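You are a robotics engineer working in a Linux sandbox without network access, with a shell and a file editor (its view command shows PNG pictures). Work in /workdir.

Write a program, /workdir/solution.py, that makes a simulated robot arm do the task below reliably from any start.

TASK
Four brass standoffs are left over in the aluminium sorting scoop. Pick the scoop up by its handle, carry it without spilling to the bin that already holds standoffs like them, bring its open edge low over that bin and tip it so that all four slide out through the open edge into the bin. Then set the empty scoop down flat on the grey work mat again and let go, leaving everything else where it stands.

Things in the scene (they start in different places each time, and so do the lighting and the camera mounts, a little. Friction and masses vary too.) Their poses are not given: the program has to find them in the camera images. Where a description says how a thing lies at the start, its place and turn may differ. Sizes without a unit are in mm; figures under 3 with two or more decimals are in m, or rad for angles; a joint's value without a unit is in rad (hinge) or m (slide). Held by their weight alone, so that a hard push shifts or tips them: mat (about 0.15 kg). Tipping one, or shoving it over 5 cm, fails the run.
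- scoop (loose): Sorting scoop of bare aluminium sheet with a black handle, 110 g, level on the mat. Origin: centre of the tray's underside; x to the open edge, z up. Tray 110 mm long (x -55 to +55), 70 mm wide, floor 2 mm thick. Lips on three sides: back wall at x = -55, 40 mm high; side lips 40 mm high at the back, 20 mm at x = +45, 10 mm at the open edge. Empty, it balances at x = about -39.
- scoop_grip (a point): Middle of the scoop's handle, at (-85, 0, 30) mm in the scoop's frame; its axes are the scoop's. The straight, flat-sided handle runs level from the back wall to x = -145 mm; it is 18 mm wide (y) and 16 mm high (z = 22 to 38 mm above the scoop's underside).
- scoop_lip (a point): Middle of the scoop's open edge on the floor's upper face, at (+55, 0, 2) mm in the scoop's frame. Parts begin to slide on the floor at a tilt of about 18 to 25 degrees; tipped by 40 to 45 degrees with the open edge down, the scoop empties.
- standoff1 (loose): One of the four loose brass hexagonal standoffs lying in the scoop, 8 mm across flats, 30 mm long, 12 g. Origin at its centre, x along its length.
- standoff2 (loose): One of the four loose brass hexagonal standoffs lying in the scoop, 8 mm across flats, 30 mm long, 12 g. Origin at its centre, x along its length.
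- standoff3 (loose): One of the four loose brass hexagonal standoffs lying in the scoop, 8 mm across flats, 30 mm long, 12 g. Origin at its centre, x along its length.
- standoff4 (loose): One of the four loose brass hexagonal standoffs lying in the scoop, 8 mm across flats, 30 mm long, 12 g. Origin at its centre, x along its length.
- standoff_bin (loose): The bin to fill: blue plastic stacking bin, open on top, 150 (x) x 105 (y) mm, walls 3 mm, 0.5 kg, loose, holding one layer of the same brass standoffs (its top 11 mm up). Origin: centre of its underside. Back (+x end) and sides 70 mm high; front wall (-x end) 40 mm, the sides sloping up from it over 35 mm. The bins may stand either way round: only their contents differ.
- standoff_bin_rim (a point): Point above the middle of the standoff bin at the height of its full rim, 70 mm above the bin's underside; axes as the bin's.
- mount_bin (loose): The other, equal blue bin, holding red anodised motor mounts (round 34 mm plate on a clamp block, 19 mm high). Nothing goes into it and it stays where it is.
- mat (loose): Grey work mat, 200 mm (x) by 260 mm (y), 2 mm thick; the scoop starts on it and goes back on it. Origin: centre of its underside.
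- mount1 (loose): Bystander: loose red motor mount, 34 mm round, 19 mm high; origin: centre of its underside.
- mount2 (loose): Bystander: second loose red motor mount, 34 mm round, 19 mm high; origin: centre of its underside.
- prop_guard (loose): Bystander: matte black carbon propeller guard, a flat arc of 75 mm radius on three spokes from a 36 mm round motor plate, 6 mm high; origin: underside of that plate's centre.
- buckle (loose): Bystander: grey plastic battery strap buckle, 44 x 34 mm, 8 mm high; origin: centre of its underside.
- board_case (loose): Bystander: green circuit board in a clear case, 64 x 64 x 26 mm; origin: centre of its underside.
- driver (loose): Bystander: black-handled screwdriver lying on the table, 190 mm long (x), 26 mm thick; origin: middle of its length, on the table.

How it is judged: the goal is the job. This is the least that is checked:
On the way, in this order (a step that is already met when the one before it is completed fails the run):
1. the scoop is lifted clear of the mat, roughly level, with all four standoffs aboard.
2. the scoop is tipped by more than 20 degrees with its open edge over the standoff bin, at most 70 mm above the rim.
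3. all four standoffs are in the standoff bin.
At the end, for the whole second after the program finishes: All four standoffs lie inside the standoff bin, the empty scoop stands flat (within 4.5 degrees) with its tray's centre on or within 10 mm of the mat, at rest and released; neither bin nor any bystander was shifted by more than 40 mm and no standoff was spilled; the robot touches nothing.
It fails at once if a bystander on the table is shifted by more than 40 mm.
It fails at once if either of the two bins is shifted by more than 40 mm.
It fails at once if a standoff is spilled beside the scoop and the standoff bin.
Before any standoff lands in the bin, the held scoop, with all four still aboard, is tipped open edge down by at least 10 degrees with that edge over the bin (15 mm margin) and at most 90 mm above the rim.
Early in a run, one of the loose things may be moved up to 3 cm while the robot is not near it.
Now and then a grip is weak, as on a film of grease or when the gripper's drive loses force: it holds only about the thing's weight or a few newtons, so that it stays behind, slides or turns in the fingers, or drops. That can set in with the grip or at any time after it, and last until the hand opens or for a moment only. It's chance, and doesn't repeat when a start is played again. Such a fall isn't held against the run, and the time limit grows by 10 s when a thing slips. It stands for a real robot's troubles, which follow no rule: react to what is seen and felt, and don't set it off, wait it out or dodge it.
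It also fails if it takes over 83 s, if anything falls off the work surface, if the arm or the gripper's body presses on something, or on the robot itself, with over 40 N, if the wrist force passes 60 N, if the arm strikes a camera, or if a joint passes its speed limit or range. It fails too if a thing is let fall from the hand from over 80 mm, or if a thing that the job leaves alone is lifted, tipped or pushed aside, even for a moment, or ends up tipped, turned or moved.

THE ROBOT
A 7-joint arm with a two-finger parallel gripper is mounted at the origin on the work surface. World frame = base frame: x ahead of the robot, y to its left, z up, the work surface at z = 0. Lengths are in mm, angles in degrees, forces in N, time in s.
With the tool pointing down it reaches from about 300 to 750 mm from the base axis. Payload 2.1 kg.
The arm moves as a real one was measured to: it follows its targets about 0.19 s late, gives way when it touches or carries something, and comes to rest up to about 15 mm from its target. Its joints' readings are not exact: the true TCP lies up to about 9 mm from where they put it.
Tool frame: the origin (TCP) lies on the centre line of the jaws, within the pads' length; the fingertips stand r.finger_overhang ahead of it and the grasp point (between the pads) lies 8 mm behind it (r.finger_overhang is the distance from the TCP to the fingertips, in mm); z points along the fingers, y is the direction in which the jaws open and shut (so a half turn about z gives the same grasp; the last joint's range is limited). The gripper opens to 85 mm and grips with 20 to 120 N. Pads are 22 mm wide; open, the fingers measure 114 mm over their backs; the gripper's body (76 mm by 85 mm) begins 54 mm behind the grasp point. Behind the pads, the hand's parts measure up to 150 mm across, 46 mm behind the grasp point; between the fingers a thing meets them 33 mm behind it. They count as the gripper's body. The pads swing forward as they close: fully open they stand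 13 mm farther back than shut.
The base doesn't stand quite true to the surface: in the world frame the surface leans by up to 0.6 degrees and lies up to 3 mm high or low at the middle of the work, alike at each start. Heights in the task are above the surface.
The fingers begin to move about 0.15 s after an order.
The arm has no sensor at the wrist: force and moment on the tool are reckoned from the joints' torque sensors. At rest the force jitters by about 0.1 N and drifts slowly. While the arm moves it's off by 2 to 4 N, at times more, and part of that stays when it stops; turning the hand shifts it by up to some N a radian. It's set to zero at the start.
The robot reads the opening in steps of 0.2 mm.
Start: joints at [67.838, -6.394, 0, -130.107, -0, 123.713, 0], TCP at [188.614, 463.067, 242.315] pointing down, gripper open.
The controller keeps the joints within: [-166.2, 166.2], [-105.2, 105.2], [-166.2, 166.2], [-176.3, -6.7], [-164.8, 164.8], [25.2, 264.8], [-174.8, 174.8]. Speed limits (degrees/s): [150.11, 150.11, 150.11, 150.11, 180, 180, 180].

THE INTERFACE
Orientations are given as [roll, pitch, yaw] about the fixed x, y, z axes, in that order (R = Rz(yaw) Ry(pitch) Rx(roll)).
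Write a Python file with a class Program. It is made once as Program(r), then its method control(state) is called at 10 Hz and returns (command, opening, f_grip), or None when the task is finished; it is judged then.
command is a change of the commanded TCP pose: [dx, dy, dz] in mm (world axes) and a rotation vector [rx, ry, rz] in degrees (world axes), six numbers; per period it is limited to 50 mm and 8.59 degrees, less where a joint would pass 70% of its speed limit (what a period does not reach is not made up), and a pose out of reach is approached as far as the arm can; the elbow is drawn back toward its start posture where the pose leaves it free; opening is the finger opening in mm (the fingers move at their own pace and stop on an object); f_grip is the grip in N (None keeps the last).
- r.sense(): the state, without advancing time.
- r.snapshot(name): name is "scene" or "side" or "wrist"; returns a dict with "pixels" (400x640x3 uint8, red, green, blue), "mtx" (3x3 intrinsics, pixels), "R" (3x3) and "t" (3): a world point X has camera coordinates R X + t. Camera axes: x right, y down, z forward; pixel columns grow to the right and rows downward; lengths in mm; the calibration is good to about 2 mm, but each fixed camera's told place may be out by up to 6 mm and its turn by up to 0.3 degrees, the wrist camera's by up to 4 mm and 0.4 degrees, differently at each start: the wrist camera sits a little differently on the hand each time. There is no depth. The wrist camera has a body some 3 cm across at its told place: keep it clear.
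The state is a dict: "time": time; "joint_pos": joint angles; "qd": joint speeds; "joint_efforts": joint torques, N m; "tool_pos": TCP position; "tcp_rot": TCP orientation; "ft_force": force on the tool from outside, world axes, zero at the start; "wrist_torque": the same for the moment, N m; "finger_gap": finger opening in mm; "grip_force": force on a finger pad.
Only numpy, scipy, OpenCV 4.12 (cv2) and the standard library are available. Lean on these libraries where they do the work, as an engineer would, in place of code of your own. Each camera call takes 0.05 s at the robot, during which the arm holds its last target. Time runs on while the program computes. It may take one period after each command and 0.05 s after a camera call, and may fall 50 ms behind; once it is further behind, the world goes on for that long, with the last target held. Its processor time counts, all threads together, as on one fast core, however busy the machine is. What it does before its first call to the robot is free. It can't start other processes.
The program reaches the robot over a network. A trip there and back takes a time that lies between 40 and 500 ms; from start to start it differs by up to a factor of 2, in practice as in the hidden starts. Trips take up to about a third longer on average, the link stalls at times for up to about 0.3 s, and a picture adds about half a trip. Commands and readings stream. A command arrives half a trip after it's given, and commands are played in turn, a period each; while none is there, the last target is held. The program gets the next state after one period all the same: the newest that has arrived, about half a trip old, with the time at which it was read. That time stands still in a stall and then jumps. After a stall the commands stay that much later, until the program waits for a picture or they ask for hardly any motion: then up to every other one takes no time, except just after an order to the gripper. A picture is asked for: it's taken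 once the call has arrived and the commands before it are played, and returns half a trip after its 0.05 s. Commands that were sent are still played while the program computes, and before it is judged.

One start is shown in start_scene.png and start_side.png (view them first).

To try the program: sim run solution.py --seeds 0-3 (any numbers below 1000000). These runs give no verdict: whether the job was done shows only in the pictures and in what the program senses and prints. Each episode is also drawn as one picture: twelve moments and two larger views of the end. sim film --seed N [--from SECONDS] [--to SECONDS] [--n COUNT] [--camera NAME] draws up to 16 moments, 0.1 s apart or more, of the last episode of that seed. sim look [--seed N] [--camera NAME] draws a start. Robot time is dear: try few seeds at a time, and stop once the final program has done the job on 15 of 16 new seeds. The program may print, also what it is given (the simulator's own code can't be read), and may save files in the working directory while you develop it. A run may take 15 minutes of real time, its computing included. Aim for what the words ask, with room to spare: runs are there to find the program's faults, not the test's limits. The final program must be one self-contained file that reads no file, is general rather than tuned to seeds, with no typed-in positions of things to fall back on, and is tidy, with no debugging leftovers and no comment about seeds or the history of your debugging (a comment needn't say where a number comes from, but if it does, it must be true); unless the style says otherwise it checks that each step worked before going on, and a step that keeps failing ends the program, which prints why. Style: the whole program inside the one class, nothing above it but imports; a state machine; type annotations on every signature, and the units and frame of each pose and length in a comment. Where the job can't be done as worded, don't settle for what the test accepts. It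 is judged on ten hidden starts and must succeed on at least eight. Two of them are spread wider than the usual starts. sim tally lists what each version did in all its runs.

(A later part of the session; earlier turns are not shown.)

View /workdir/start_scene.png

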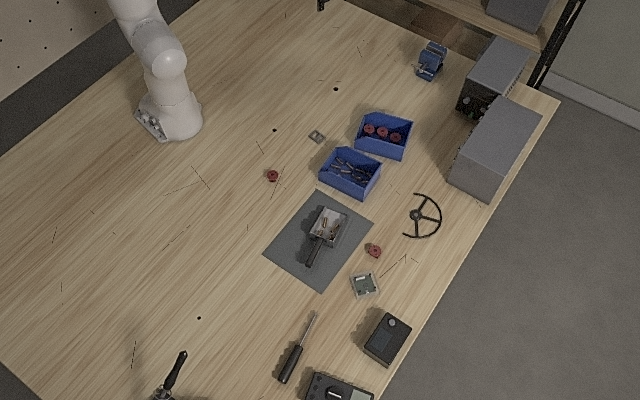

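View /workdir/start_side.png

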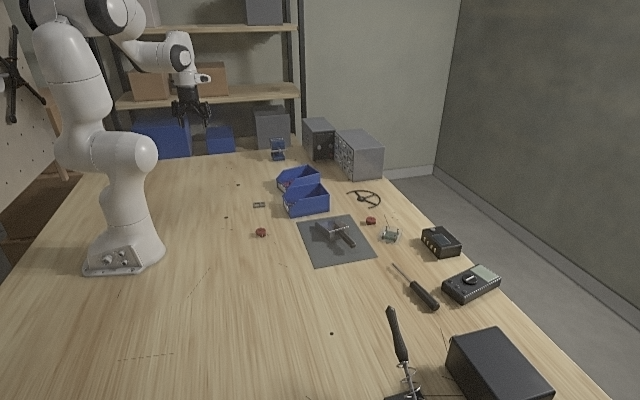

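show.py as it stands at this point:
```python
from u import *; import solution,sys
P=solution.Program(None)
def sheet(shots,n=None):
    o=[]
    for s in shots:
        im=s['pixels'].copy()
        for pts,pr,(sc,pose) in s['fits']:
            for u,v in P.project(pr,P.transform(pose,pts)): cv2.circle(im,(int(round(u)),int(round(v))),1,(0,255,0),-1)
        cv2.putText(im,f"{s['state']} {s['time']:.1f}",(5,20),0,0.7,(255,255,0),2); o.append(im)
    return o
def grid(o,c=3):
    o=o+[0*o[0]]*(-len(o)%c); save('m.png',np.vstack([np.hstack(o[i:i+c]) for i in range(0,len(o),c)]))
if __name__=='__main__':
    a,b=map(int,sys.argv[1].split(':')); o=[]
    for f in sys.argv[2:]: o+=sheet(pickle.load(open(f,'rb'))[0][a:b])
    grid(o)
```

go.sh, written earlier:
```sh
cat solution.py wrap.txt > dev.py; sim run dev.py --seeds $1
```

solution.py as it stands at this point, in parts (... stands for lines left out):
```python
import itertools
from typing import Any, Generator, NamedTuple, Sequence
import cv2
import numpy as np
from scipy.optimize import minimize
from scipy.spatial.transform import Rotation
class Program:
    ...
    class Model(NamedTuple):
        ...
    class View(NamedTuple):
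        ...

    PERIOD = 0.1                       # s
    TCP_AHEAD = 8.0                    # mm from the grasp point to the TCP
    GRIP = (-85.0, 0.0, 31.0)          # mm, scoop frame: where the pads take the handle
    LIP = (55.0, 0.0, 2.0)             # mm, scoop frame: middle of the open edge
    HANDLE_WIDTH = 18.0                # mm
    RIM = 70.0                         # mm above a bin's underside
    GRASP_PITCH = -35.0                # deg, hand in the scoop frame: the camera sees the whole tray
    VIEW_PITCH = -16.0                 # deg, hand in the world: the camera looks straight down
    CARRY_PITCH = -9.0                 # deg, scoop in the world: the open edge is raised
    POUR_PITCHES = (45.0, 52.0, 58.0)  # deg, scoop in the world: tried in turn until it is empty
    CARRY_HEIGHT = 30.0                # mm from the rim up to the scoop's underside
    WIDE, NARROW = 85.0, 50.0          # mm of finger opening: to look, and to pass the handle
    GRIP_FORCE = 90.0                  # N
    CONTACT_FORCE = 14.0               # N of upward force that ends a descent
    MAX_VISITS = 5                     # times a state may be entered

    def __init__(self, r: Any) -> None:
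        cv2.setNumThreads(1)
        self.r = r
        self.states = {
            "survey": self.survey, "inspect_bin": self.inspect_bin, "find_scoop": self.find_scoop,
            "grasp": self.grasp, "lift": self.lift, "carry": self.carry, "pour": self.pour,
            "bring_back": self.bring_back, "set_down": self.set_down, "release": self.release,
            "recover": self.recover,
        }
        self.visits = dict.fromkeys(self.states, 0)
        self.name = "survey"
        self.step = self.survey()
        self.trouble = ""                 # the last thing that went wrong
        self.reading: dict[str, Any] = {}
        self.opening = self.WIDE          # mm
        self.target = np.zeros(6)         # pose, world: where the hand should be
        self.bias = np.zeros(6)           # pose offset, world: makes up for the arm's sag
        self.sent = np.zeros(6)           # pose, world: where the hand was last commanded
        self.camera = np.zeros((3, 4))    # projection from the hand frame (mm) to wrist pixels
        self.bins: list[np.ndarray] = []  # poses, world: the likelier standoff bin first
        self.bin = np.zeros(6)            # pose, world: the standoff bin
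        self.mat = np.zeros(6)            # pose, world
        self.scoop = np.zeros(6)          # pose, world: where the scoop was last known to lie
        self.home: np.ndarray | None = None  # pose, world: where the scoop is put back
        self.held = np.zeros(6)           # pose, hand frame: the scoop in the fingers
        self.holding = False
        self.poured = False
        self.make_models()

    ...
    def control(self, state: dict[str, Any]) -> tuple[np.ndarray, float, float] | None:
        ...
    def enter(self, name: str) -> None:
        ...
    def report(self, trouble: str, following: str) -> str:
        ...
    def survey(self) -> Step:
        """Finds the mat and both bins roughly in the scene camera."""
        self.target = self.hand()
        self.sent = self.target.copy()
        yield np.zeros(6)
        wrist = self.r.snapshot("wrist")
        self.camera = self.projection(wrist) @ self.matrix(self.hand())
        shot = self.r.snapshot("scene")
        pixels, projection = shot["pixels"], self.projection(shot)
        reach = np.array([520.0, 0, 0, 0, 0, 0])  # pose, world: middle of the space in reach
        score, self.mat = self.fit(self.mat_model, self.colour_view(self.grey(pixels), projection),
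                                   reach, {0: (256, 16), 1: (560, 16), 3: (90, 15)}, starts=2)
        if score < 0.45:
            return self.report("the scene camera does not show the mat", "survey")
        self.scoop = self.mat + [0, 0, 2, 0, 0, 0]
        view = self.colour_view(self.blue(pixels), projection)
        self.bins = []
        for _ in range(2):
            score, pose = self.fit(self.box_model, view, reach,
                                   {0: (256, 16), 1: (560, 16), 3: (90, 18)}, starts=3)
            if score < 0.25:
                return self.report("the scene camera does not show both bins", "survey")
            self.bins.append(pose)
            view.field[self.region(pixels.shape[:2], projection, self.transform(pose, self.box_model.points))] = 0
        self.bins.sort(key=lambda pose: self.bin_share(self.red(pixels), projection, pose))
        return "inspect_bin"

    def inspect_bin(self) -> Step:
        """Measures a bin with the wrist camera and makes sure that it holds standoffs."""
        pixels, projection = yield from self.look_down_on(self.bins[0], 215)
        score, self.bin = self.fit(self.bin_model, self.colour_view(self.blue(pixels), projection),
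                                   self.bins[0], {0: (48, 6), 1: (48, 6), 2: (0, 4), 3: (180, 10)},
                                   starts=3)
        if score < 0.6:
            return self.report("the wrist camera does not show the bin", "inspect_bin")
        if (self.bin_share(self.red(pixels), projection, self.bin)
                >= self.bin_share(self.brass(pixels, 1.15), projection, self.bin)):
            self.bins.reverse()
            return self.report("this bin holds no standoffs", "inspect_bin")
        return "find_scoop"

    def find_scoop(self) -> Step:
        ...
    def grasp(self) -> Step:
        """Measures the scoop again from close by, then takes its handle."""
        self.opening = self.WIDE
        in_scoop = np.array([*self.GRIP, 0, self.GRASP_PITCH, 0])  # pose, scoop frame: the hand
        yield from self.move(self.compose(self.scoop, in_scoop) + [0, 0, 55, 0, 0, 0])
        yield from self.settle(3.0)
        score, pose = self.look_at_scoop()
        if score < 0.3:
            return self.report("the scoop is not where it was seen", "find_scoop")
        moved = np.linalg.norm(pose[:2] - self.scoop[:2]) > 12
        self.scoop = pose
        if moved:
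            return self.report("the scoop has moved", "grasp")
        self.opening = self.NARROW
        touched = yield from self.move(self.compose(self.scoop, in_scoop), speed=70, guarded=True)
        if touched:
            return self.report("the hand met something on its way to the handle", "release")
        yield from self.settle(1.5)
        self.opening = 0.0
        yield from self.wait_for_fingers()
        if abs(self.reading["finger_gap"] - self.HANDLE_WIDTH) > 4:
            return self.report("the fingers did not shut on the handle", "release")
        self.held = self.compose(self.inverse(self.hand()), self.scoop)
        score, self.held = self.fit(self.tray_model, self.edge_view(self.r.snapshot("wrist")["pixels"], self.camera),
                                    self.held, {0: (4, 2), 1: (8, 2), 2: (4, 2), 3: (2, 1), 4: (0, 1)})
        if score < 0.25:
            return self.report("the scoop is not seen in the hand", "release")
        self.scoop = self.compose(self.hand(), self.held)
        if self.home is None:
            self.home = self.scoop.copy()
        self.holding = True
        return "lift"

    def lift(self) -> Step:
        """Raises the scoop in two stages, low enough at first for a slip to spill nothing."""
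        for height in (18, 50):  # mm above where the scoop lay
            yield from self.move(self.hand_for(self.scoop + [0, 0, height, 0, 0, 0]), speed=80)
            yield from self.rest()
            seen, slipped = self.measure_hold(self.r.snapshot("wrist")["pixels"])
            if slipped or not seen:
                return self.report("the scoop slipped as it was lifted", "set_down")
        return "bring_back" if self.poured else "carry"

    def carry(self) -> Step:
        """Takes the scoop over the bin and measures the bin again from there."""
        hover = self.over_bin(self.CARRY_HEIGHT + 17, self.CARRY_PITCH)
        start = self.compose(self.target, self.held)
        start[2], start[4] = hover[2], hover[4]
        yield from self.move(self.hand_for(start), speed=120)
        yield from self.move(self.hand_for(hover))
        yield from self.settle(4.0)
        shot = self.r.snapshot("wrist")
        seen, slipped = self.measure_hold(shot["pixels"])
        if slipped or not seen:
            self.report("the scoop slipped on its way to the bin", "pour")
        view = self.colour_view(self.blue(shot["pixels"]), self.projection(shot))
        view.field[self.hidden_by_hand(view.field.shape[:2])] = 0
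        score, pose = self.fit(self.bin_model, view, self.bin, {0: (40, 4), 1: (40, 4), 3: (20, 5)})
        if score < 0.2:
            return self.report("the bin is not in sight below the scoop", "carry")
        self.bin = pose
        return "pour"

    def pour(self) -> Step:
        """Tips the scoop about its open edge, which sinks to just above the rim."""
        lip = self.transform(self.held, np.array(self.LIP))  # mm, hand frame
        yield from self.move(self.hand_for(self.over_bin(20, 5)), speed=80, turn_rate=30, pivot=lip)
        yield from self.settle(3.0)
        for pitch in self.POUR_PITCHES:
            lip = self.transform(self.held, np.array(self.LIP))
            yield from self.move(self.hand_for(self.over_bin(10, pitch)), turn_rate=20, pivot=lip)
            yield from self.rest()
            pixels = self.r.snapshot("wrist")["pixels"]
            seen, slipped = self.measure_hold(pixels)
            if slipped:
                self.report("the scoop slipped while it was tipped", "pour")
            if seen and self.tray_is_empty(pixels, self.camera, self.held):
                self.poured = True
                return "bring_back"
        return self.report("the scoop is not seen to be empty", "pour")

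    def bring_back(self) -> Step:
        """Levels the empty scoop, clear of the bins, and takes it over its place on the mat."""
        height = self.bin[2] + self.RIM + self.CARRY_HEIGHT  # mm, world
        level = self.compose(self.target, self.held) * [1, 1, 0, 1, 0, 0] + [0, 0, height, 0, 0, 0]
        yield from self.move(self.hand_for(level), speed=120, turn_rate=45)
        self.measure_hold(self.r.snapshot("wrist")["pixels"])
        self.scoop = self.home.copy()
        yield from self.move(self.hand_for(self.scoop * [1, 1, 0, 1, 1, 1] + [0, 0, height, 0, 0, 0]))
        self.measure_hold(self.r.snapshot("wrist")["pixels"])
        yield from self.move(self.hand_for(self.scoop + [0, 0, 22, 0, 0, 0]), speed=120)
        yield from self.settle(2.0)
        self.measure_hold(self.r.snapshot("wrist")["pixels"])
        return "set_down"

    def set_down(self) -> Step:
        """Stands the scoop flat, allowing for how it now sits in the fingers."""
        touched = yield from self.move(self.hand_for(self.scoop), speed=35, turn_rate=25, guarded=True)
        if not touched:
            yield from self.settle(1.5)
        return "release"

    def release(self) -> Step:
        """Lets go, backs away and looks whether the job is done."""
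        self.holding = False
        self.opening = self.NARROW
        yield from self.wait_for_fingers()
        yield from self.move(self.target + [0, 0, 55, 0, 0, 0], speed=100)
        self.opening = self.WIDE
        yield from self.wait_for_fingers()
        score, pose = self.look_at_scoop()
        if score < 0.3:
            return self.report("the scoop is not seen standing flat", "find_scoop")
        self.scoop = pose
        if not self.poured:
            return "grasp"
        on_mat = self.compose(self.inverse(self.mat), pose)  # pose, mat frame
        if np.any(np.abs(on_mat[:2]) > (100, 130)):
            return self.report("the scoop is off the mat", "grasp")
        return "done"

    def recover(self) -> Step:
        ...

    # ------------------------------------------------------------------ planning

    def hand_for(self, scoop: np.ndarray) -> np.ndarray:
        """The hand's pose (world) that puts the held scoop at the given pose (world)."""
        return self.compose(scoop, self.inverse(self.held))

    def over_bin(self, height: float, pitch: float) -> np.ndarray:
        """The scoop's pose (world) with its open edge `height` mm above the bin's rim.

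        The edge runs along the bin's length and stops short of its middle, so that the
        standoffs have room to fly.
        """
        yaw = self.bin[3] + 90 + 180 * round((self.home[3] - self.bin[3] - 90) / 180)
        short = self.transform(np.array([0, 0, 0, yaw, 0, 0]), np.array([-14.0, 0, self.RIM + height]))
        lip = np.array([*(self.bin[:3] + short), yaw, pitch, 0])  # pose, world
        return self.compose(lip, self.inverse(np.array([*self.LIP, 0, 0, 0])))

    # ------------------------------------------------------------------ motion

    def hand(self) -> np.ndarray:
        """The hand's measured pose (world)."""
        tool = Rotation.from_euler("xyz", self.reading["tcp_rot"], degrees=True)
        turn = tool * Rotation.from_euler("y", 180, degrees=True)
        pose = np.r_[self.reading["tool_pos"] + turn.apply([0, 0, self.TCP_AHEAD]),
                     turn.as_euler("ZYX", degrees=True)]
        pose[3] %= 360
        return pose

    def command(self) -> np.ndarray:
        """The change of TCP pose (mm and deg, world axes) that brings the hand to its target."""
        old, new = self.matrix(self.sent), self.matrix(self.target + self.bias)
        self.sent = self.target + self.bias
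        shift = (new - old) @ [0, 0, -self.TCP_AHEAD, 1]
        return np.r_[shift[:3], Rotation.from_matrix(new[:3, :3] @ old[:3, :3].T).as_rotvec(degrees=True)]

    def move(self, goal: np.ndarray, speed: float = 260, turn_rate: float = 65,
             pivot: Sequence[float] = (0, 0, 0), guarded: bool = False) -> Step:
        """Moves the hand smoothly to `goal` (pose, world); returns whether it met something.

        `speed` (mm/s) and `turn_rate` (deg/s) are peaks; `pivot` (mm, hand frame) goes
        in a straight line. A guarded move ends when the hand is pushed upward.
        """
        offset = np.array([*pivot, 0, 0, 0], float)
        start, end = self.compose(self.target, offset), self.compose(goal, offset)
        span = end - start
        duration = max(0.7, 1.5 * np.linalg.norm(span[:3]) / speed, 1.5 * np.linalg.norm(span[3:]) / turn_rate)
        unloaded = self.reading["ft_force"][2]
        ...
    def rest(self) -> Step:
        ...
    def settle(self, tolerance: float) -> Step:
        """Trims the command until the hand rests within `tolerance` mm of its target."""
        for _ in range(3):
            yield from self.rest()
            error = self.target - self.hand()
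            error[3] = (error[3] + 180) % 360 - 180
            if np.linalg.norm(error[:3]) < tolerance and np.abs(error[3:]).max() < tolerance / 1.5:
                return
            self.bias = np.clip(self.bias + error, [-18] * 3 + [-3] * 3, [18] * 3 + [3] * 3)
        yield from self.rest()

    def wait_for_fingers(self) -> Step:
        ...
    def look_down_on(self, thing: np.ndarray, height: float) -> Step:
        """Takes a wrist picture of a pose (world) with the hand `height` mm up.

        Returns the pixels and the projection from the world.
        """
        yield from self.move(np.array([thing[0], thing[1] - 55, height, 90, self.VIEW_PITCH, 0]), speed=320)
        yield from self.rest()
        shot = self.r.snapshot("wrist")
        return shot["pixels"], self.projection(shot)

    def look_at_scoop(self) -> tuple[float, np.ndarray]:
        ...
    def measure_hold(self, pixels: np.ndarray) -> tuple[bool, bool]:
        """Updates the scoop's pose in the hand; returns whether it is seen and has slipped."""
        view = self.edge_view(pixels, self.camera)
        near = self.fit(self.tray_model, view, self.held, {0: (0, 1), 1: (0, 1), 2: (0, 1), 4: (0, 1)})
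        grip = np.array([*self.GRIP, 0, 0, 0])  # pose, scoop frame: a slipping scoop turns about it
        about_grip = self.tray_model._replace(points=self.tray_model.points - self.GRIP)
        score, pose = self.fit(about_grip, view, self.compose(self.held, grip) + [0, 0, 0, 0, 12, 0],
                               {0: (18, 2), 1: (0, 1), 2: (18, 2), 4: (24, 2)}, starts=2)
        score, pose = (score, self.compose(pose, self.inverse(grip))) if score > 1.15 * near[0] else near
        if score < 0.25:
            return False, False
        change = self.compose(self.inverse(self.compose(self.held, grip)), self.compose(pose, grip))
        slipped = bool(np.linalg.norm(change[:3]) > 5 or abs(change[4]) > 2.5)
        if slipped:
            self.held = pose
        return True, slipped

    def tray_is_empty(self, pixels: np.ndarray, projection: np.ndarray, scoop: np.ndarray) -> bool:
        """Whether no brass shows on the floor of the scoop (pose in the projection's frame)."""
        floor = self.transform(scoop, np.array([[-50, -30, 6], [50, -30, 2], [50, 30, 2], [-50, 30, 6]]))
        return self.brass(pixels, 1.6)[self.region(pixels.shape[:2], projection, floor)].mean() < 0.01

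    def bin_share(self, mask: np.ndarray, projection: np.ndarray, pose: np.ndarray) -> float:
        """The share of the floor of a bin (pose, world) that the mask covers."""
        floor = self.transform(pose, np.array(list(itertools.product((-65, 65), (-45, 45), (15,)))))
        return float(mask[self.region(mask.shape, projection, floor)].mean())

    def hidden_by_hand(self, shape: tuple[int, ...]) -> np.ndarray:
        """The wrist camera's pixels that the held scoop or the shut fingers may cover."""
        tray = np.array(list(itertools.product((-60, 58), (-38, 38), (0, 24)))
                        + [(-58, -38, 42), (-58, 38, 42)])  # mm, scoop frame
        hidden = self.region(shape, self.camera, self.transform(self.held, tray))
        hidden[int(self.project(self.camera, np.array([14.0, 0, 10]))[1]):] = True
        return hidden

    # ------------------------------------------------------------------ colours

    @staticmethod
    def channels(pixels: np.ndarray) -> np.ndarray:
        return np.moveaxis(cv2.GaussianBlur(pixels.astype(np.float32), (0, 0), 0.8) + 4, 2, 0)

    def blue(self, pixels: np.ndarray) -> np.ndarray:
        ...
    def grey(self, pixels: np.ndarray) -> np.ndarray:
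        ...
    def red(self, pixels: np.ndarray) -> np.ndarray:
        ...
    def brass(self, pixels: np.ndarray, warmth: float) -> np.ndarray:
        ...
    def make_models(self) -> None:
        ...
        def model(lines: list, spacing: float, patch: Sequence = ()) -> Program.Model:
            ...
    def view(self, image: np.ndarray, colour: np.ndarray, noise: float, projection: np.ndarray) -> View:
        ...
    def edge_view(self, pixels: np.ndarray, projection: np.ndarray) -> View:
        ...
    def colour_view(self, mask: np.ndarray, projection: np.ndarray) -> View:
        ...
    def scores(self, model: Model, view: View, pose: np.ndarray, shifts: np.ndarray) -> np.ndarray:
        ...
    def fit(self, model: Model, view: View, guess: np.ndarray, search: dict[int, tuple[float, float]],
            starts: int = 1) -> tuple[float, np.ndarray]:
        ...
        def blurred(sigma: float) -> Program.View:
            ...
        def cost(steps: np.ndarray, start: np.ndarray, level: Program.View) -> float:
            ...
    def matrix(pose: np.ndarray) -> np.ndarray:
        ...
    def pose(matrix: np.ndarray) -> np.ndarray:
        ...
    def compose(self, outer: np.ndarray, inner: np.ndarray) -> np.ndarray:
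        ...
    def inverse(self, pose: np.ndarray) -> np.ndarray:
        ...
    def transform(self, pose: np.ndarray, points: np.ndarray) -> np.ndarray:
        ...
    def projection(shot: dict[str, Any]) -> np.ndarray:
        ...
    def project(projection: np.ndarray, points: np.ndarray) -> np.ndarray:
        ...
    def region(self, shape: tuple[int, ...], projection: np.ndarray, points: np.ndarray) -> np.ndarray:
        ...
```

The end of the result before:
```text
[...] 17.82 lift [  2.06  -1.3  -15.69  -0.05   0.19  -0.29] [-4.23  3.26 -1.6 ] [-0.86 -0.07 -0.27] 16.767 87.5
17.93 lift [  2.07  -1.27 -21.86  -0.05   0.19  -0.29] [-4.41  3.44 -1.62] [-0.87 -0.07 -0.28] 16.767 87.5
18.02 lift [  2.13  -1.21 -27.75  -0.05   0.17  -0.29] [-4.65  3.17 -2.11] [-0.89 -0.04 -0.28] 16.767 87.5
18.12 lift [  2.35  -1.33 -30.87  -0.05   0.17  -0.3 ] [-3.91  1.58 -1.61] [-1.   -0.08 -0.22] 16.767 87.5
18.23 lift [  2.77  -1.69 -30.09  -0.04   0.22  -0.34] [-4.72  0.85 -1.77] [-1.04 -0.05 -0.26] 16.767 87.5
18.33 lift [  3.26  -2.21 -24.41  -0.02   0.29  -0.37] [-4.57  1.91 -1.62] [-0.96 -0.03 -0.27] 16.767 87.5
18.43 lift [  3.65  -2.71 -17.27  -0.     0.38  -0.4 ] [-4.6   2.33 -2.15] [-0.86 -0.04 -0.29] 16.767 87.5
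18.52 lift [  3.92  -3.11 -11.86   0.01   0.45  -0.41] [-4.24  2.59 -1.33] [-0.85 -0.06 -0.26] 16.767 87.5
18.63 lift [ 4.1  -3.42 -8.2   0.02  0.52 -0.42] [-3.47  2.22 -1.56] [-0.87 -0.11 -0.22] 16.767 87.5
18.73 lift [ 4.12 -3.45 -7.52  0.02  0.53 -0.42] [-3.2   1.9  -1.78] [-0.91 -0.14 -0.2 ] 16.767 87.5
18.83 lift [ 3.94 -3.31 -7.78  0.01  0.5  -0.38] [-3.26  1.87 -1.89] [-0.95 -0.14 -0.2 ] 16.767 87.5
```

```bash
cd /workdir; python3 - <<'E'
s=open('solution.py').read()
def rep(a,b):
    global s
    assert s.count(a)==1,a
    s=s.replace(a,b)
def between(a,b,new):
    global s
    i=s.index(a); j=s.index(b,i); s=s[:i]+new+s[j:]
rep('''    GRASP_PITCH = -35.0                # deg, hand in the scoop frame: the camera sees the whole tray
''','''    GRASP_PITCHES = range(-35, 6, 5)   # deg, hand in the scoop frame: the first shows the whole tray
    MAX_STRETCH = 682.0                # mm from shoulder to wrist; the elbow is straight at 719
''')
rep("CARRY_HEIGHT = 30.0 ","CARRY_HEIGHT = 35.0 ")
rep('''        self.bins: list[np.ndarray] = []  # poses, world: the likelier standoff bin first
        self.bin = np.zeros(6)            # pose, world: the standoff bin
''','''        self.bins: list[tuple[float, np.ndarray]] = []  # scene camera's scores and poses (world)
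        self.bin = np.zeros(6)            # pose, world: the standoff bin, by the wrist camera
        self.heading = 0.0                # deg, world: the scoop's yaw while it pours
''')
rep("self.bins.append(pose)","self.bins.append((score, pose))")
rep("self.bins.sort(key=lambda pose: self.bin_share(self.red(pixels), projection, pose))","self.bins.sort(key=lambda found: self.bin_share(self.red(pixels), projection, found[1]))")
rep('''        pixels, projection = yield from self.look_down_on(self.bins[0], 215)
''','''        _, rough = self.bins[0]
        pixels, projection = yield from self.look_down_on(rough, 215)
''')
rep("self.bins[0], {0: (48, 6), 1: (48, 6), 2: (0, 4), 3: (180, 10)},\n                                   starts=3)","rough, {0: (60, 6), 1: (60, 6), 2: (0, 4), 3: (180, 10)}, starts=3)")
between('''        in_scoop = np.array([*self.GRIP, 0''','''        score, pose = self.look_at_scoop()''','''        in_scoop = self.choose_grasp()
        yield from self.move(self.compose(self.scoop, in_scoop) + [0, 0, 60, 0, 0, 0], speed=130, turn_rate=30)
        yield from self.settle(5.0)
        if not self.poured and self.bin_shift().any():
            return self.report("the bin has moved", "inspect_bin")
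''')
rep('''        yield from self.settle(1.5)
        self.opening = 0.0''','''        yield from self.settle(2.5)
        self.opening = 0.0''')
rep("if score < 0.25:\n            return self.report(\"the scoop is not seen in","if score < 0.2:\n            return self.report(\"the scoop is not seen in")
between("    def lift(self)","    def bring_back",'''    def lift(self) -> Step:
        """Raises the scoop in two stages, low enough at first for a slip to spill nothing."""
        for height in (22, 50):  # mm above where the scoop lay
            yield from self.move(self.hand_for(self.scoop + [0, 0, height, 0, 0, 0]), speed=80)
            yield from self.rest()
            seen, slipped = self.measure_hold(self.r.snapshot("wrist")["pixels"])
            if slipped or not seen:
                return self.report("the scoop slipped as it was lifted", "set_down")
        return "bring_back" if self.poured else "carry"

    def carry(self) -> Step:
        """Takes the scoop over the bin with its open edge raised."""
        self.bin = self.bin + self.bin_shift()
        self.heading = self.choose_heading()
        hover = self.over_bin(self.CARRY_HEIGHT + 10, self.CARRY_PITCH)
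        start = self.compose(self.target, self.held)
        start[2], start[4] = hover[2], hover[4]
        yield from self.move(self.hand_for(start), speed=120)
        yield from self.move(self.hand_for(hover), speed=220)
        yield from self.settle(5.0)
        seen, slipped = self.measure_hold(self.r.snapshot("wrist")["pixels"])
        if slipped or not seen:
            return self.report("the scoop slipped on its way to the bin", "pour")
        return "pour"

    def pour(self) -> Step:
        """Tips the scoop about its open edge, which sinks to just above the rim."""
        lip = self.transform(self.held, np.array(self.LIP))  # mm, hand frame
        yield from self.move(self.hand_for(self.over_bin(20, 10)), speed=80, turn_rate=30, pivot=lip)
        for pitch in self.POUR_PITCHES:
            lip = self.transform(self.held, np.array(self.LIP))
            yield from self.move(self.hand_for(self.over_bin(10, pitch)), turn_rate=20, pivot=lip)
            yield from self.rest()
            pixels = self.r.snapshot("wrist")["pixels"]
            seen, slipped = self.measure_hold(pixels)
            if slipped:
                self.report("the scoop slipped while it was tipped", "pour")
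            if seen and self.tray_is_empty(pixels, self.camera, self.held):
                self.poured = True
                return "bring_back"
        return self.report("the scoop is not seen to be empty", "pour")

''')
rep("[0, 0, height, 0, 0, 0]))\n        self.measure","[0, 0, height, 0, 0, 0]), speed=220)\n        self.measure")
rep("self.settle(2.0)","self.settle(4.0)")
rep("yield from self.settle(1.5)","yield from self.settle(2.5)")
between("    def over_bin(","    # ------------------------------------------------------------------ motion",'''    def over_bin(self, height: float, pitch: float) -> np.ndarray:
        """The scoop's pose (world) with its open edge `height` mm above the bin's rim.

        The edge stops short of the bin's middle, so that the standoffs have room to fly.
        """
        short = self.transform(np.array([0, 0, 0, self.heading, 0, 0]), np.array([-12.0, 0, self.RIM + height]))
        lip = np.array([*(self.bin[:3] + short), self.heading, pitch, 0])  # pose, world
        return self.compose(lip, self.inverse(np.array([*self.LIP, 0, 0, 0])))

    def stretch(self, hand: np.ndarray) -> float:
        """The distance (mm) from shoulder to wrist that a hand pose (world) takes."""
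        shoulder, wrist_back, wrist_aside = np.array([0, 0, 333.0]), 261.4, 88.0  # mm: the arm's build
        x, y, z = self.transform(self.inverse(hand), shoulder)
        return float(np.hypot(z - wrist_back, np.hypot(x, y) - wrist_aside))

    def choose_grasp(self) -> np.ndarray:
        """The hand's pose (scoop frame), leaning back from the tray as far as the arm's reach allows."""
        raised = self.scoop + [0, 0, 100, 0, self.CARRY_PITCH, 0]  # pose, world

        def strain(grasp: np.ndarray) -> float:
            return max(self.MAX_STRETCH, *(self.stretch(self.compose(pose, grasp)) for pose in (self.scoop, raised)))

        return min((np.array([*self.GRIP, 0, pitch, 0]) for pitch in self.GRASP_PITCHES), key=strain)

    def choose_heading(self) -> float:
        """The yaw (deg, world) to pour at: square to the bin's long side, as far as reach allows."""
        square = self.bin[3] + 90 + 180 * round((self.home[3] - self.bin[3] - 90) / 180)

        def strain(heading: float) -> float:
            self.heading = heading
            return max(self.MAX_STRETCH, *(self.stretch(self.hand_for(self.over_bin(20, pitch)))
                                           for pitch in (self.CARRY_PITCH, self.POUR_PITCHES[-1])))

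        return min((square + turn for turn in sorted(range(-45, 46, 5), key=abs)), key=strain)

''')
rep("self.bias + error,","self.bias + 0.7 * error,")
rep('''        yield from self.move(np.array([thing[0], thing[1] - 55, height, 90, self.VIEW_PITCH, 0]), speed=320)
''','''        if self.target[2] < 150:
            yield from self.move(np.r_[self.target[:2], 160, self.target[3:]], speed=150)
        yield from self.move(np.array([thing[0], thing[1] - 55, height, 90, self.VIEW_PITCH, 0]), speed=320)
''')
between('''        score, pose = (score, self.compose(pose''','''    def tray_is_empty''','''        score, pose = (score, self.compose(pose, self.inverse(grip))) if score > 1.15 * near[0] else near
        if score < 0.2:
            return False, False
        marks = np.array([(-54, 0, 40), self.LIP])  # mm, scoop frame: top of the back wall, open edge
        before, now = (self.project(self.camera, self.transform(hold, marks)) for hold in (self.held, pose))
        slipped = bool(np.any(np.linalg.norm(now - before, axis=1)[before[:, 1] > 5] > 6))
        if slipped:
            self.held = pose
        return True, slipped

    def bin_shift(self) -> np.ndarray:
        """How the standoff bin has moved (pose offset, world) since the scene camera last saw it."""
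        shot = self.r.snapshot("scene")
        in_full_view, before = self.bins[0]
        score, now = self.fit(self.box_model, self.colour_view(self.blue(shot["pixels"]), self.projection(shot)),
                              before, {0: (36, 6), 1: (36, 6), 3: (15, 5)})
        if score < 0.8 * in_full_view or np.linalg.norm((now - before)[:2]) < 7:
            return np.zeros(6)
        self.bins[0] = in_full_view, now
        return now - before

''')
between("    def hidden_by_hand","    # ------------------------------------------------------------------ colours","")
open('solution.py','w').write(s)
E
rm d/r*; sh go.sh 0-2
```

```text
seed 0: ran (44.07 s, 0.37 s of it while the program computed)
  peaks (forces smoothed over 0.04 s; joint_speed as a share of its limit): {'wrist_N': 2.4, 'joint_speed': 0.25}
  printed:
    d/r1799216696898350339.pkl
        mat 0.78 [ 536.9 -282.9    0.     0.6    0.     0. ]
        box 0.73 [482.7 201.2   0.   23.2   0.    0. ]
        box 0.69 [566.1 383.1   0.   18.3   0.    0. ]
    0.0 -> inspect_bin bias [0. 0. 0. 0. 0. 0.] gap 85.491 0.0 q [  67.8   -6.3    0.  -130.1    0.   123.7    0. ]
        bin 1.01 [496.2 179.3   7.8  22.5   0.    0. ]
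    5.0 -> find_scoop bias [0. 0. 0. 0. 0. 0.] gap 85.077 0.0 q [  25.7   -4.9  -14.5 -135.2   18.6  130.9   88. ]
        scoop 0.77 [ 518.3 -256.8   -2.    95.     0.     0. ]
        mat 0.92 [ 537.3 -300.1   -1.9    0.     0.     0. ]
    8.4 -> grasp bias [0. 0. 0. 0. 0. 0.] gap 85.077 0.0 q [-24.8  27.1 -13.8 -94.9  20.2 110.9  43.5]
        box 0.73 [482.7 200.9   0.   23.1   0.    0. ]
        mat 0.62 [ 537.8 -297.5   -5.8    0.4    0.     0. ]
        scoop 0.68 [ 518.2 -254.5   -3.8   95.3    0.     0. ]
        tray 0.73 [ 51.2  -0.2 -73.6 360.   36.5  -0.2]
    15.4 -> lift bias [ 3.1 -3.8 -0.7  0.4  0.2 -0.6] gap 16.56 87.66510844230652 q [-47.7  52.3   8.5 -77.4  17.  102.4  35.9]
        tray 0.72 [ 51.2  -0.2 -73.7 360.   36.5  -0.2]
        wide 0.72 [ 51.2  -0.2 -73.7   0.   36.5  -0.2]
        tray 0.68 [ 51.2  -0.4 -74.9 360.   36.2  -0.2]
        wide 0.69 [ 51.2  -0.3 -74.    0.   36.4  -0.2]
    18.7 -> carry bias [ 3.1 -3.8 -0.7  0.4  0.2 -0.6] gap 16.56 87.65476584434509 q [-48.5  49.2   9.6 -76.8  16.5 100.6  36.8]
        box 0.73 [482.8 201.    0.   23.1   0.    0. ]
        tray 0.66 [ 50.9  -0.1 -74.9 360.   36.5  -0.2]
        wide 0.66 [ 50.9  -0.1 -74.8   0.   36.5  -0.2]
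    24.3 -> pour bias [ 0.3  0.   5.3 -0.5  0.2 -0.5] gap 16.56 87.67755031585693 q [ -29.    32.9   20.2 -102.6   27.5  105.    44. ]
        tray 0.62 [ 50.9   3.8 -82.3 360.   34.7  -0.2]
        wide 0.61 [ 51.    3.8 -82.7   0.   34.5  -0.2]
    29.1 s, pour: the scoop slipped while it was tipped
    29.1 -> bring_back bias [ 0.3  0.   5.3 -0.5  0.2 -0.5] gap 16.56 93.22322130203247 q [   3.3    3.8    9.8 -125.5  -10.8  128.9   87.7]
        tray 0.72 [ 50.2   2.1 -81.8 360.   35.2  -0.2]
        wide 0.72 [ 50.2   2.2 -81.9   0.   35.2  -0.2]
        tray 0.71 [ 50.3   0.1 -74.7 360.   37.1  -0.2]
        wide 0.71 [ 50.3   0.1 -74.8   0.   37.1  -0.2]
        tray 0.69 [ 50.5   0.1 -74.8 360.   36.9  -0.2]
        wide 0.69 [ 50.5   0.1 -74.8   0.   36.9  -0.2]
    37.6 -> set_down bias [ 2.9 -3.3  2.4  0.4  0.1 -0.8] gap 16.56 93.30505013465881 q [-47.   49.7   7.3 -78.2  18.4 100.6  36.2]
    40.0 -> release bias [ 4.1 -4.5  1.1  0.7  0.1 -1. ] gap 16.56 93.3090090751648 q [-48.   52.1   8.8 -77.4  17.  101.9  36.2]
        mat 0.66 [ 538.  -297.5   -5.9    0.4    0.     0. ]
        scoop 0.68 [ 516.6 -255.2   -3.9   95.9    1.5   -0.1]
    42.3 -> done bias [ 4.1 -4.5  1.1  0.7  0.1 -1. ] gap 85.077 0.0 q [-48.9  48.8  10.  -76.1  16.8  99.   36.9]
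    Done: the scoop is emptied and back on the mat.
seed 1: ran (44.28 s, 0.44 s of it while the program computed)
  peaks (forces smoothed over 0.04 s; joint_speed as a share of its limit): {'wrist_N': 2.59, 'joint_speed': 0.26}
  printed:
    d/r1799216696645352847.pkl
        mat 0.94 [ 594.3 -230.8    0.     0.7    0.     0. ]
        box 0.74 [560.7 330.1   0.   21.    0.    0. ]
        box 0.63 [560.9 125.1   0.   -6.6   0.    0. ]
    0.1 -> inspect_bin bias [0. 0. 0. 0. 0. 0.] gap 85.491 0.0 q [  67.8   -6.3    0.  -130.1   -0.   123.7    0. ]
        bin 0.98 [563.7 316.8   9.   22.1   0.    0. ]
    5.0 -> find_scoop bias [0. 0. 0. 0. 0. 0.] gap 85.077 0.0 q [  31.    12.7   -9.8 -113.7   21.7  129.    97.4]
        scoop 0.76 [ 602.  -206.8   -3.5  105.3    0.     0. ]
        mat 0.93 [ 584.6 -243.3   -2.9    0.1    0.     0. ]
    8.8 -> grasp bias [0. 0. 0. 0. 0. 0.] gap 85.077 0.0 q [-23.9  29.9  -7.7 -90.   18.8 111.   51. ]
        box 0.75 [560.6 330.1   0.   21.1   0.    0. ]
        mat 0.56 [ 585.7 -242.3   -2.7    0.     0.     0. ]
        scoop 0.72 [ 603.5 -205.9   -0.7  105.3    0.     0. ]
        tray 0.50 [ 74.6   3.7 -54.  359.8  16.1  -0.1]
    15.6 -> lift bias [ 5.2 -4.3 -0.4  0.9  0.3 -0.9] gap 16.352999999999998 87.86599159240723 q [-30.8  50.    3.8 -78.2   8.9 117.4  41.7]
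        tray 0.49 [ 73.2   5.1 -57.8 359.8  16.4  -0.1]
        wide 0.49 [ 73.2   5.1 -57.7 359.8  16.4  -0.1]
        tray 0.43 [ 72.9   5.1 -57.9 359.8  16.9  -0.1]
        wide 0.45 [ 68.6   2.4 -79.8 359.8  14.1  -0.1]
    18.6 -> carry bias [ 5.2 -4.3 -0.4  0.9  0.3 -0.9] gap 16.352999999999998 87.77385234832764 q [-31.1  47.1   4.  -77.3   8.7 115.3  41.7]
        box 0.75 [560.6 330.1   0.   21.1   0.    0. ]
        tray 0.51 [ 76.8   5.1 -55.6 359.8  11.9  -0.1]
        wide 0.53 [ 73.5   5.  -57.5 359.8  15.9  -0.1]
    25.2 -> pour bias [ 1.4  1.7  8.3 -0.6 -0.  -0.9] gap 16.352999999999998 87.79934406280518 q [ -4.6  32.9  14.5 -96.5  19.3 120.8  64.5]
        tray 0.34 [ 73.1   4.4 -56.3 359.8  17.7  -0.1]
        wide 0.44 [ 61.4   1.1 -79.8 359.8  23.6  -0.1]
    29.6 s, pour: the scoop slipped while it was tipped
    29.6 -> bring_back bias [ 1.4  1.7  8.3 -0.6 -0.  -0.9] gap 16.352999999999998 92.53695845603943 q [ 34.9  22.6  -5.1 -99.9 -28.3 116.1 111.6]
        tray 0.45 [ 61.8   0.7 -82.2 359.8  21.6  -0.1]
        wide 0.45 [ 61.3   0.9 -80.8 359.8  22.8  -0.1]
        tray 0.46 [ 59.1   2.5 -84.5 359.8  24.1  -0.1]
        wide 0.46 [ 58.9   2.4 -85.3 359.8  24.1  -0.1]
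        tray 0.50 [ 60.4   0.8 -82.8 359.8  23.1  -0.1]
        wide 0.50 [ 60.    0.9 -81.7 359.8  24.   -0.1]
    38.7 -> set_down bias [ 4.1 -3.2  2.4  0.9  0.2 -1.2] gap 16.352999999999998 92.54641056060791 q [-33.7  51.7   5.3 -68.6  12.1 103.3  40.4]
    40.5 -> release bias [ 4.1 -3.2  2.4  0.9  0.2 -1.2] gap 16.352999999999998 92.54645347595215 q [-34.   53.6   5.8 -68.5  11.6 105.   40.3]
        mat 0.75 [ 585.6 -242.5   -4.3    0.1    0.     0. ]
        scoop 0.73 [ 593.  -202.7   -2.3  103.6    1.1    0.1]
    42.6 -> done bias [ 4.1 -3.2  2.4  0.9  0.2 -1.2] gap 84.04199999999999 0.0 q [-34.6  50.6   6.5 -66.6  11.5 101.9  40.3]
    Done: the scoop is emptied and back on the mat.
seed 2: ran (47.02 s, 0.38 s of it while the program computed)
  peaks (forces smoothed over 0.04 s; joint_speed as a share of its limit): {'wrist_N': 2.22, 'joint_speed': 0.24}
  printed:
    d/r1799216696859650735.pkl
        mat 0.95 [ 474.2 -229.4    0.     0.2    0.     0. ]
        box 0.75 [565.8 369.6   0.   17.    0.    0. ]
        box 0.58 [577.9  93.5   0.   -7.3   0.    0. ]
    0.0 -> inspect_bin bias [0. 0. 0. 0. 0. 0.] gap 85.491 0.0 q [  67.8   -6.3    0.  -130.1   -0.   123.7    0. ]
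        bin 1.01 [577.9 347.2   7.8  15.8   0.    0. ]
    5.2 -> find_scoop bias [0. 0. 0. 0. 0. 0.] gap 85.077 0.0 q [  32.8   15.9   -8.6 -109.4   21.6  128.7  101. ]
        scoop 0.77 [ 452.7 -210.5   -3.9   76.2    0.     0. ]
        mat 0.92 [ 470.4 -250.7   -6.3   -0.2    0.     0. ]
    9.3 -> grasp bias [0. 0. 0. 0. 0. 0.] gap 85.077 0.0 q [ -22.1   13.2  -14.3 -115.5   18.5  118.3   43.9]
        box 0.75 [565.9 369.7   0.   17.2   0.    0. ]
        mat 0.72 [ 467.8 -247.5   -7.9    0.1    0.     0. ]
        scoop 0.68 [ 451.3 -207.3   -5.9   75.9    0.     0. ]
        tray 0.69 [ 51.9   0.2 -75.  359.7  35.7  -0. ]
    15.9 -> lift bias [ 0.4 -2.4 -1.   0.8  0.2 -0.6] gap 16.767 87.6414692401886 q [ -53.5   31.6    8.7 -116.    30.4  123.7   36.3]
        tray 0.68 [ 51.6   0.2 -74.7 359.7  35.9  -0. ]
        wide 0.68 [ 51.7   0.2 -74.3 359.7  36.1  -0. ]
        tray 0.63 [ 51.6   0.  -75.5 359.7  35.8  -0. ]
        wide 0.63 [ 51.6  -0.  -75.5 359.7  35.8  -0. ]
    19.4 -> carry bias [ 0.4 -2.4 -1.   0.8  0.2 -0.6] gap 16.767 87.67845511436462 q [ -55.5   27.4   10.6 -116.3   29.   121.5   38. ]
        box 0.75 [565.9 370.    0.   16.8   0.    0. ]
        tray 0.68 [ 51.6   0.5 -76.  359.7  35.8  -0. ]
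        wide 0.68 [ 51.6   0.6 -76.  359.7  35.8  -0. ]
    25.9 -> pour bias [ 2.7  0.8  3.1  0.1 -0.3  0.2] gap 16.767 87.67302632331848 q [-15.7  37.4  23.6 -97.5  33.1 118.5  58.3]
        tray 0.62 [ 50.2   3.  -84.3 359.7  34.9  -0. ]
        wide 0.62 [ 50.1   3.  -84.4 359.7  34.9  -0. ]
    30.4 -> bring_back bias [ 2.7  0.8  3.1  0.1 -0.3  0.2] gap 16.56 95.64643621444702 q [ 23.7  24.2   2.6 -96.2 -10.  118.5 104.3]
        tray 0.66 [ 50.2   2.1 -81.2 359.7  35.5  -0. ]
        wide 0.66 [ 50.3   2.1 -81.1 359.7  35.5  -0. ]
        tray 0.65 [ 50.5   0.4 -75.4 359.7  36.9  -0. ]
        wide 0.65 [ 50.5   0.3 -75.4 359.7  36.8  -0. ]
        tray 0.64 [ 50.5   0.4 -75.1 359.7  37.   -0. ]
        wide 0.64 [ 50.4   0.4 -75.  359.7  36.8  -0. ]
    40.0 -> set_down bias [ 2.8 -3.1  1.6  0.7  0.  -0.6] gap 16.56 95.77593326568604 q [ -51.4   28.5    6.4 -116.6   31.2  120.9   36.9]
    43.0 -> release bias [ 3.5 -5.9 -1.4  1.1  0.2 -1. ] gap 16.56 95.76306581497192 q [ -55.    31.6   10.2 -116.1   29.6  123.7   36.9]
        mat 0.74 [ 468.4 -247.2   -7.8    0.1    0.     0. ]
        scoop 0.68 [ 450.5 -205.9   -5.8   76.1    0.6    0.1]
    45.2 -> done bias [ 3.5 -5.9 -1.4  1.1  0.2 -1. ] gap 84.45599999999999 0.0 q [ -56.3   26.9   11.4 -115.6   28.8  120.7   38.3]
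    Done: the scoop is emptied and back on the mat.
seed 0 drawn, picture: /workdir/pics/film_10_0.png
seed 1 drawn, picture: /workdir/pics/film_10_1.png
seed 2 drawn, picture: /workdir/pics/film_10_2.png
3 run
```

```bash
cd /workdir; python3 - <<'E'
from show import *
o=[]
for f in sorted(glob.glob('d/r*.pkl')):
    sh=[s for s in pickle.load(open(f,'rb'))[0] if s['cam']=='wrist']; o+=sheet([sh[i] for i in (4,7,8,9,11,12)])
grid(o)
E
```

View /workdir/m.png

```bash
cd /workdir; sim film --seed 0 --from 24 --to 31 --n 12 --camera side
```

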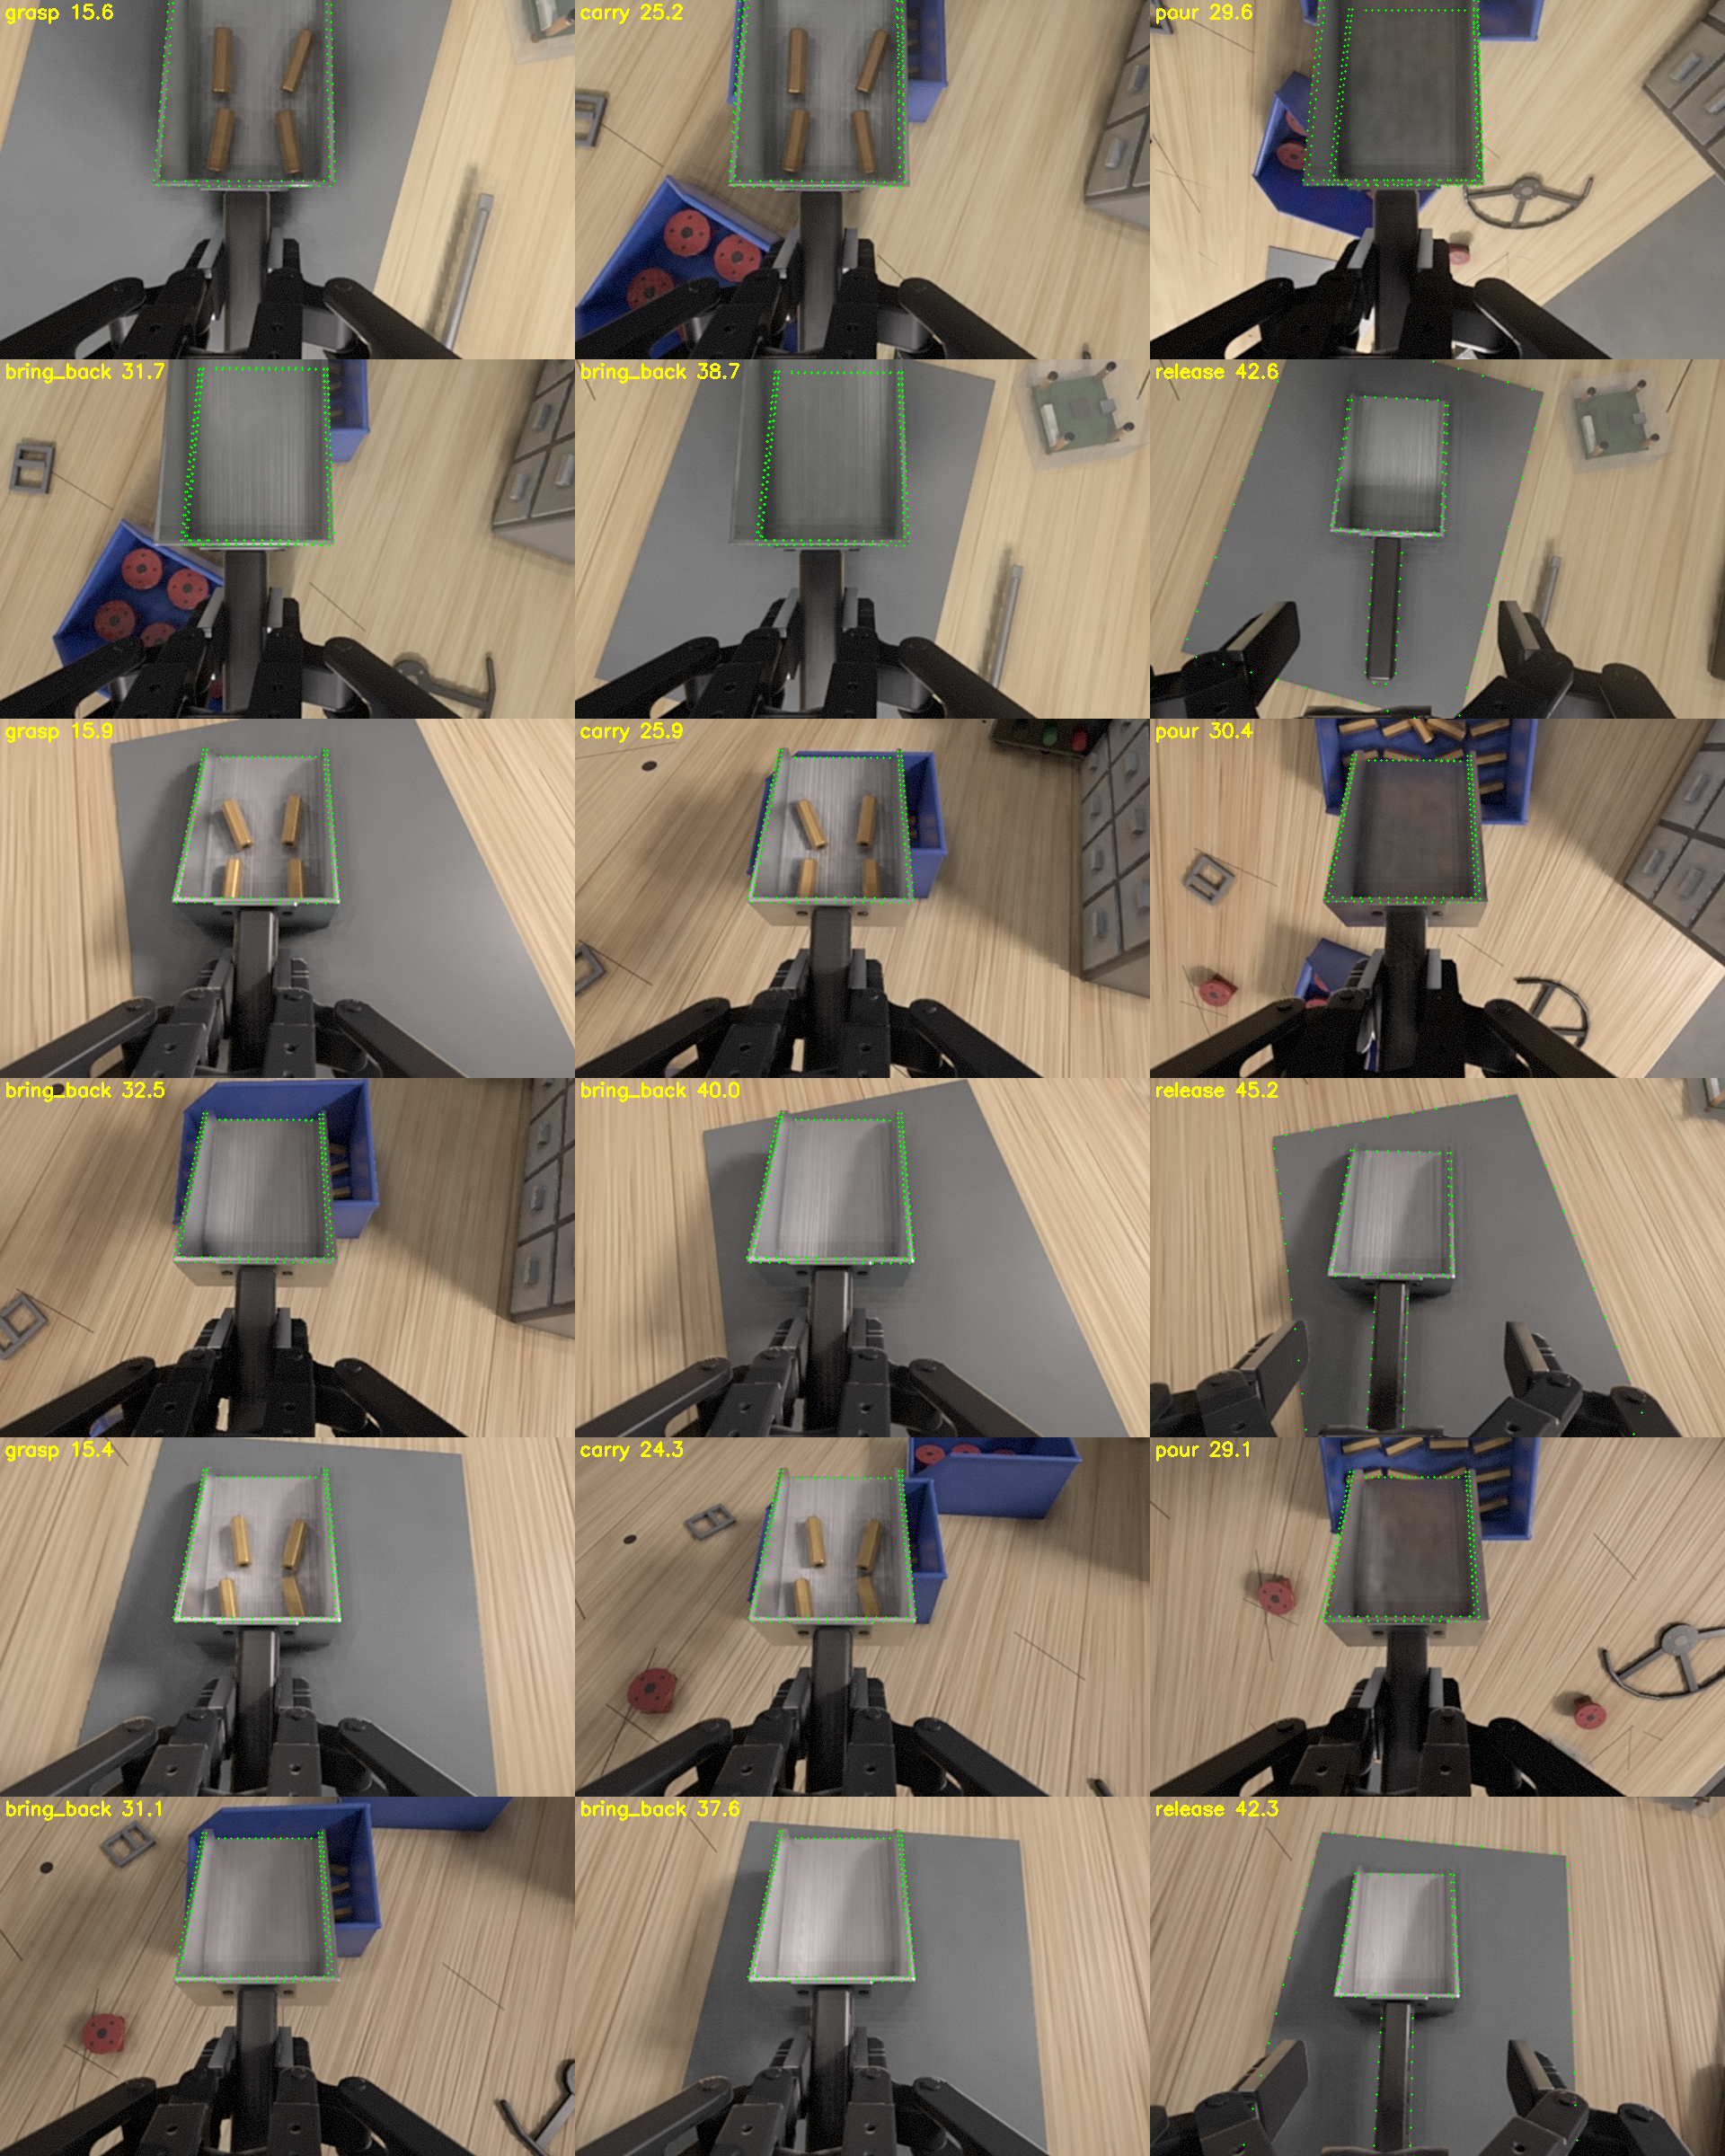

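```text
picture: /workdir/pics/part_0_0.png
```

View /workdir/pics/part_0_0.png

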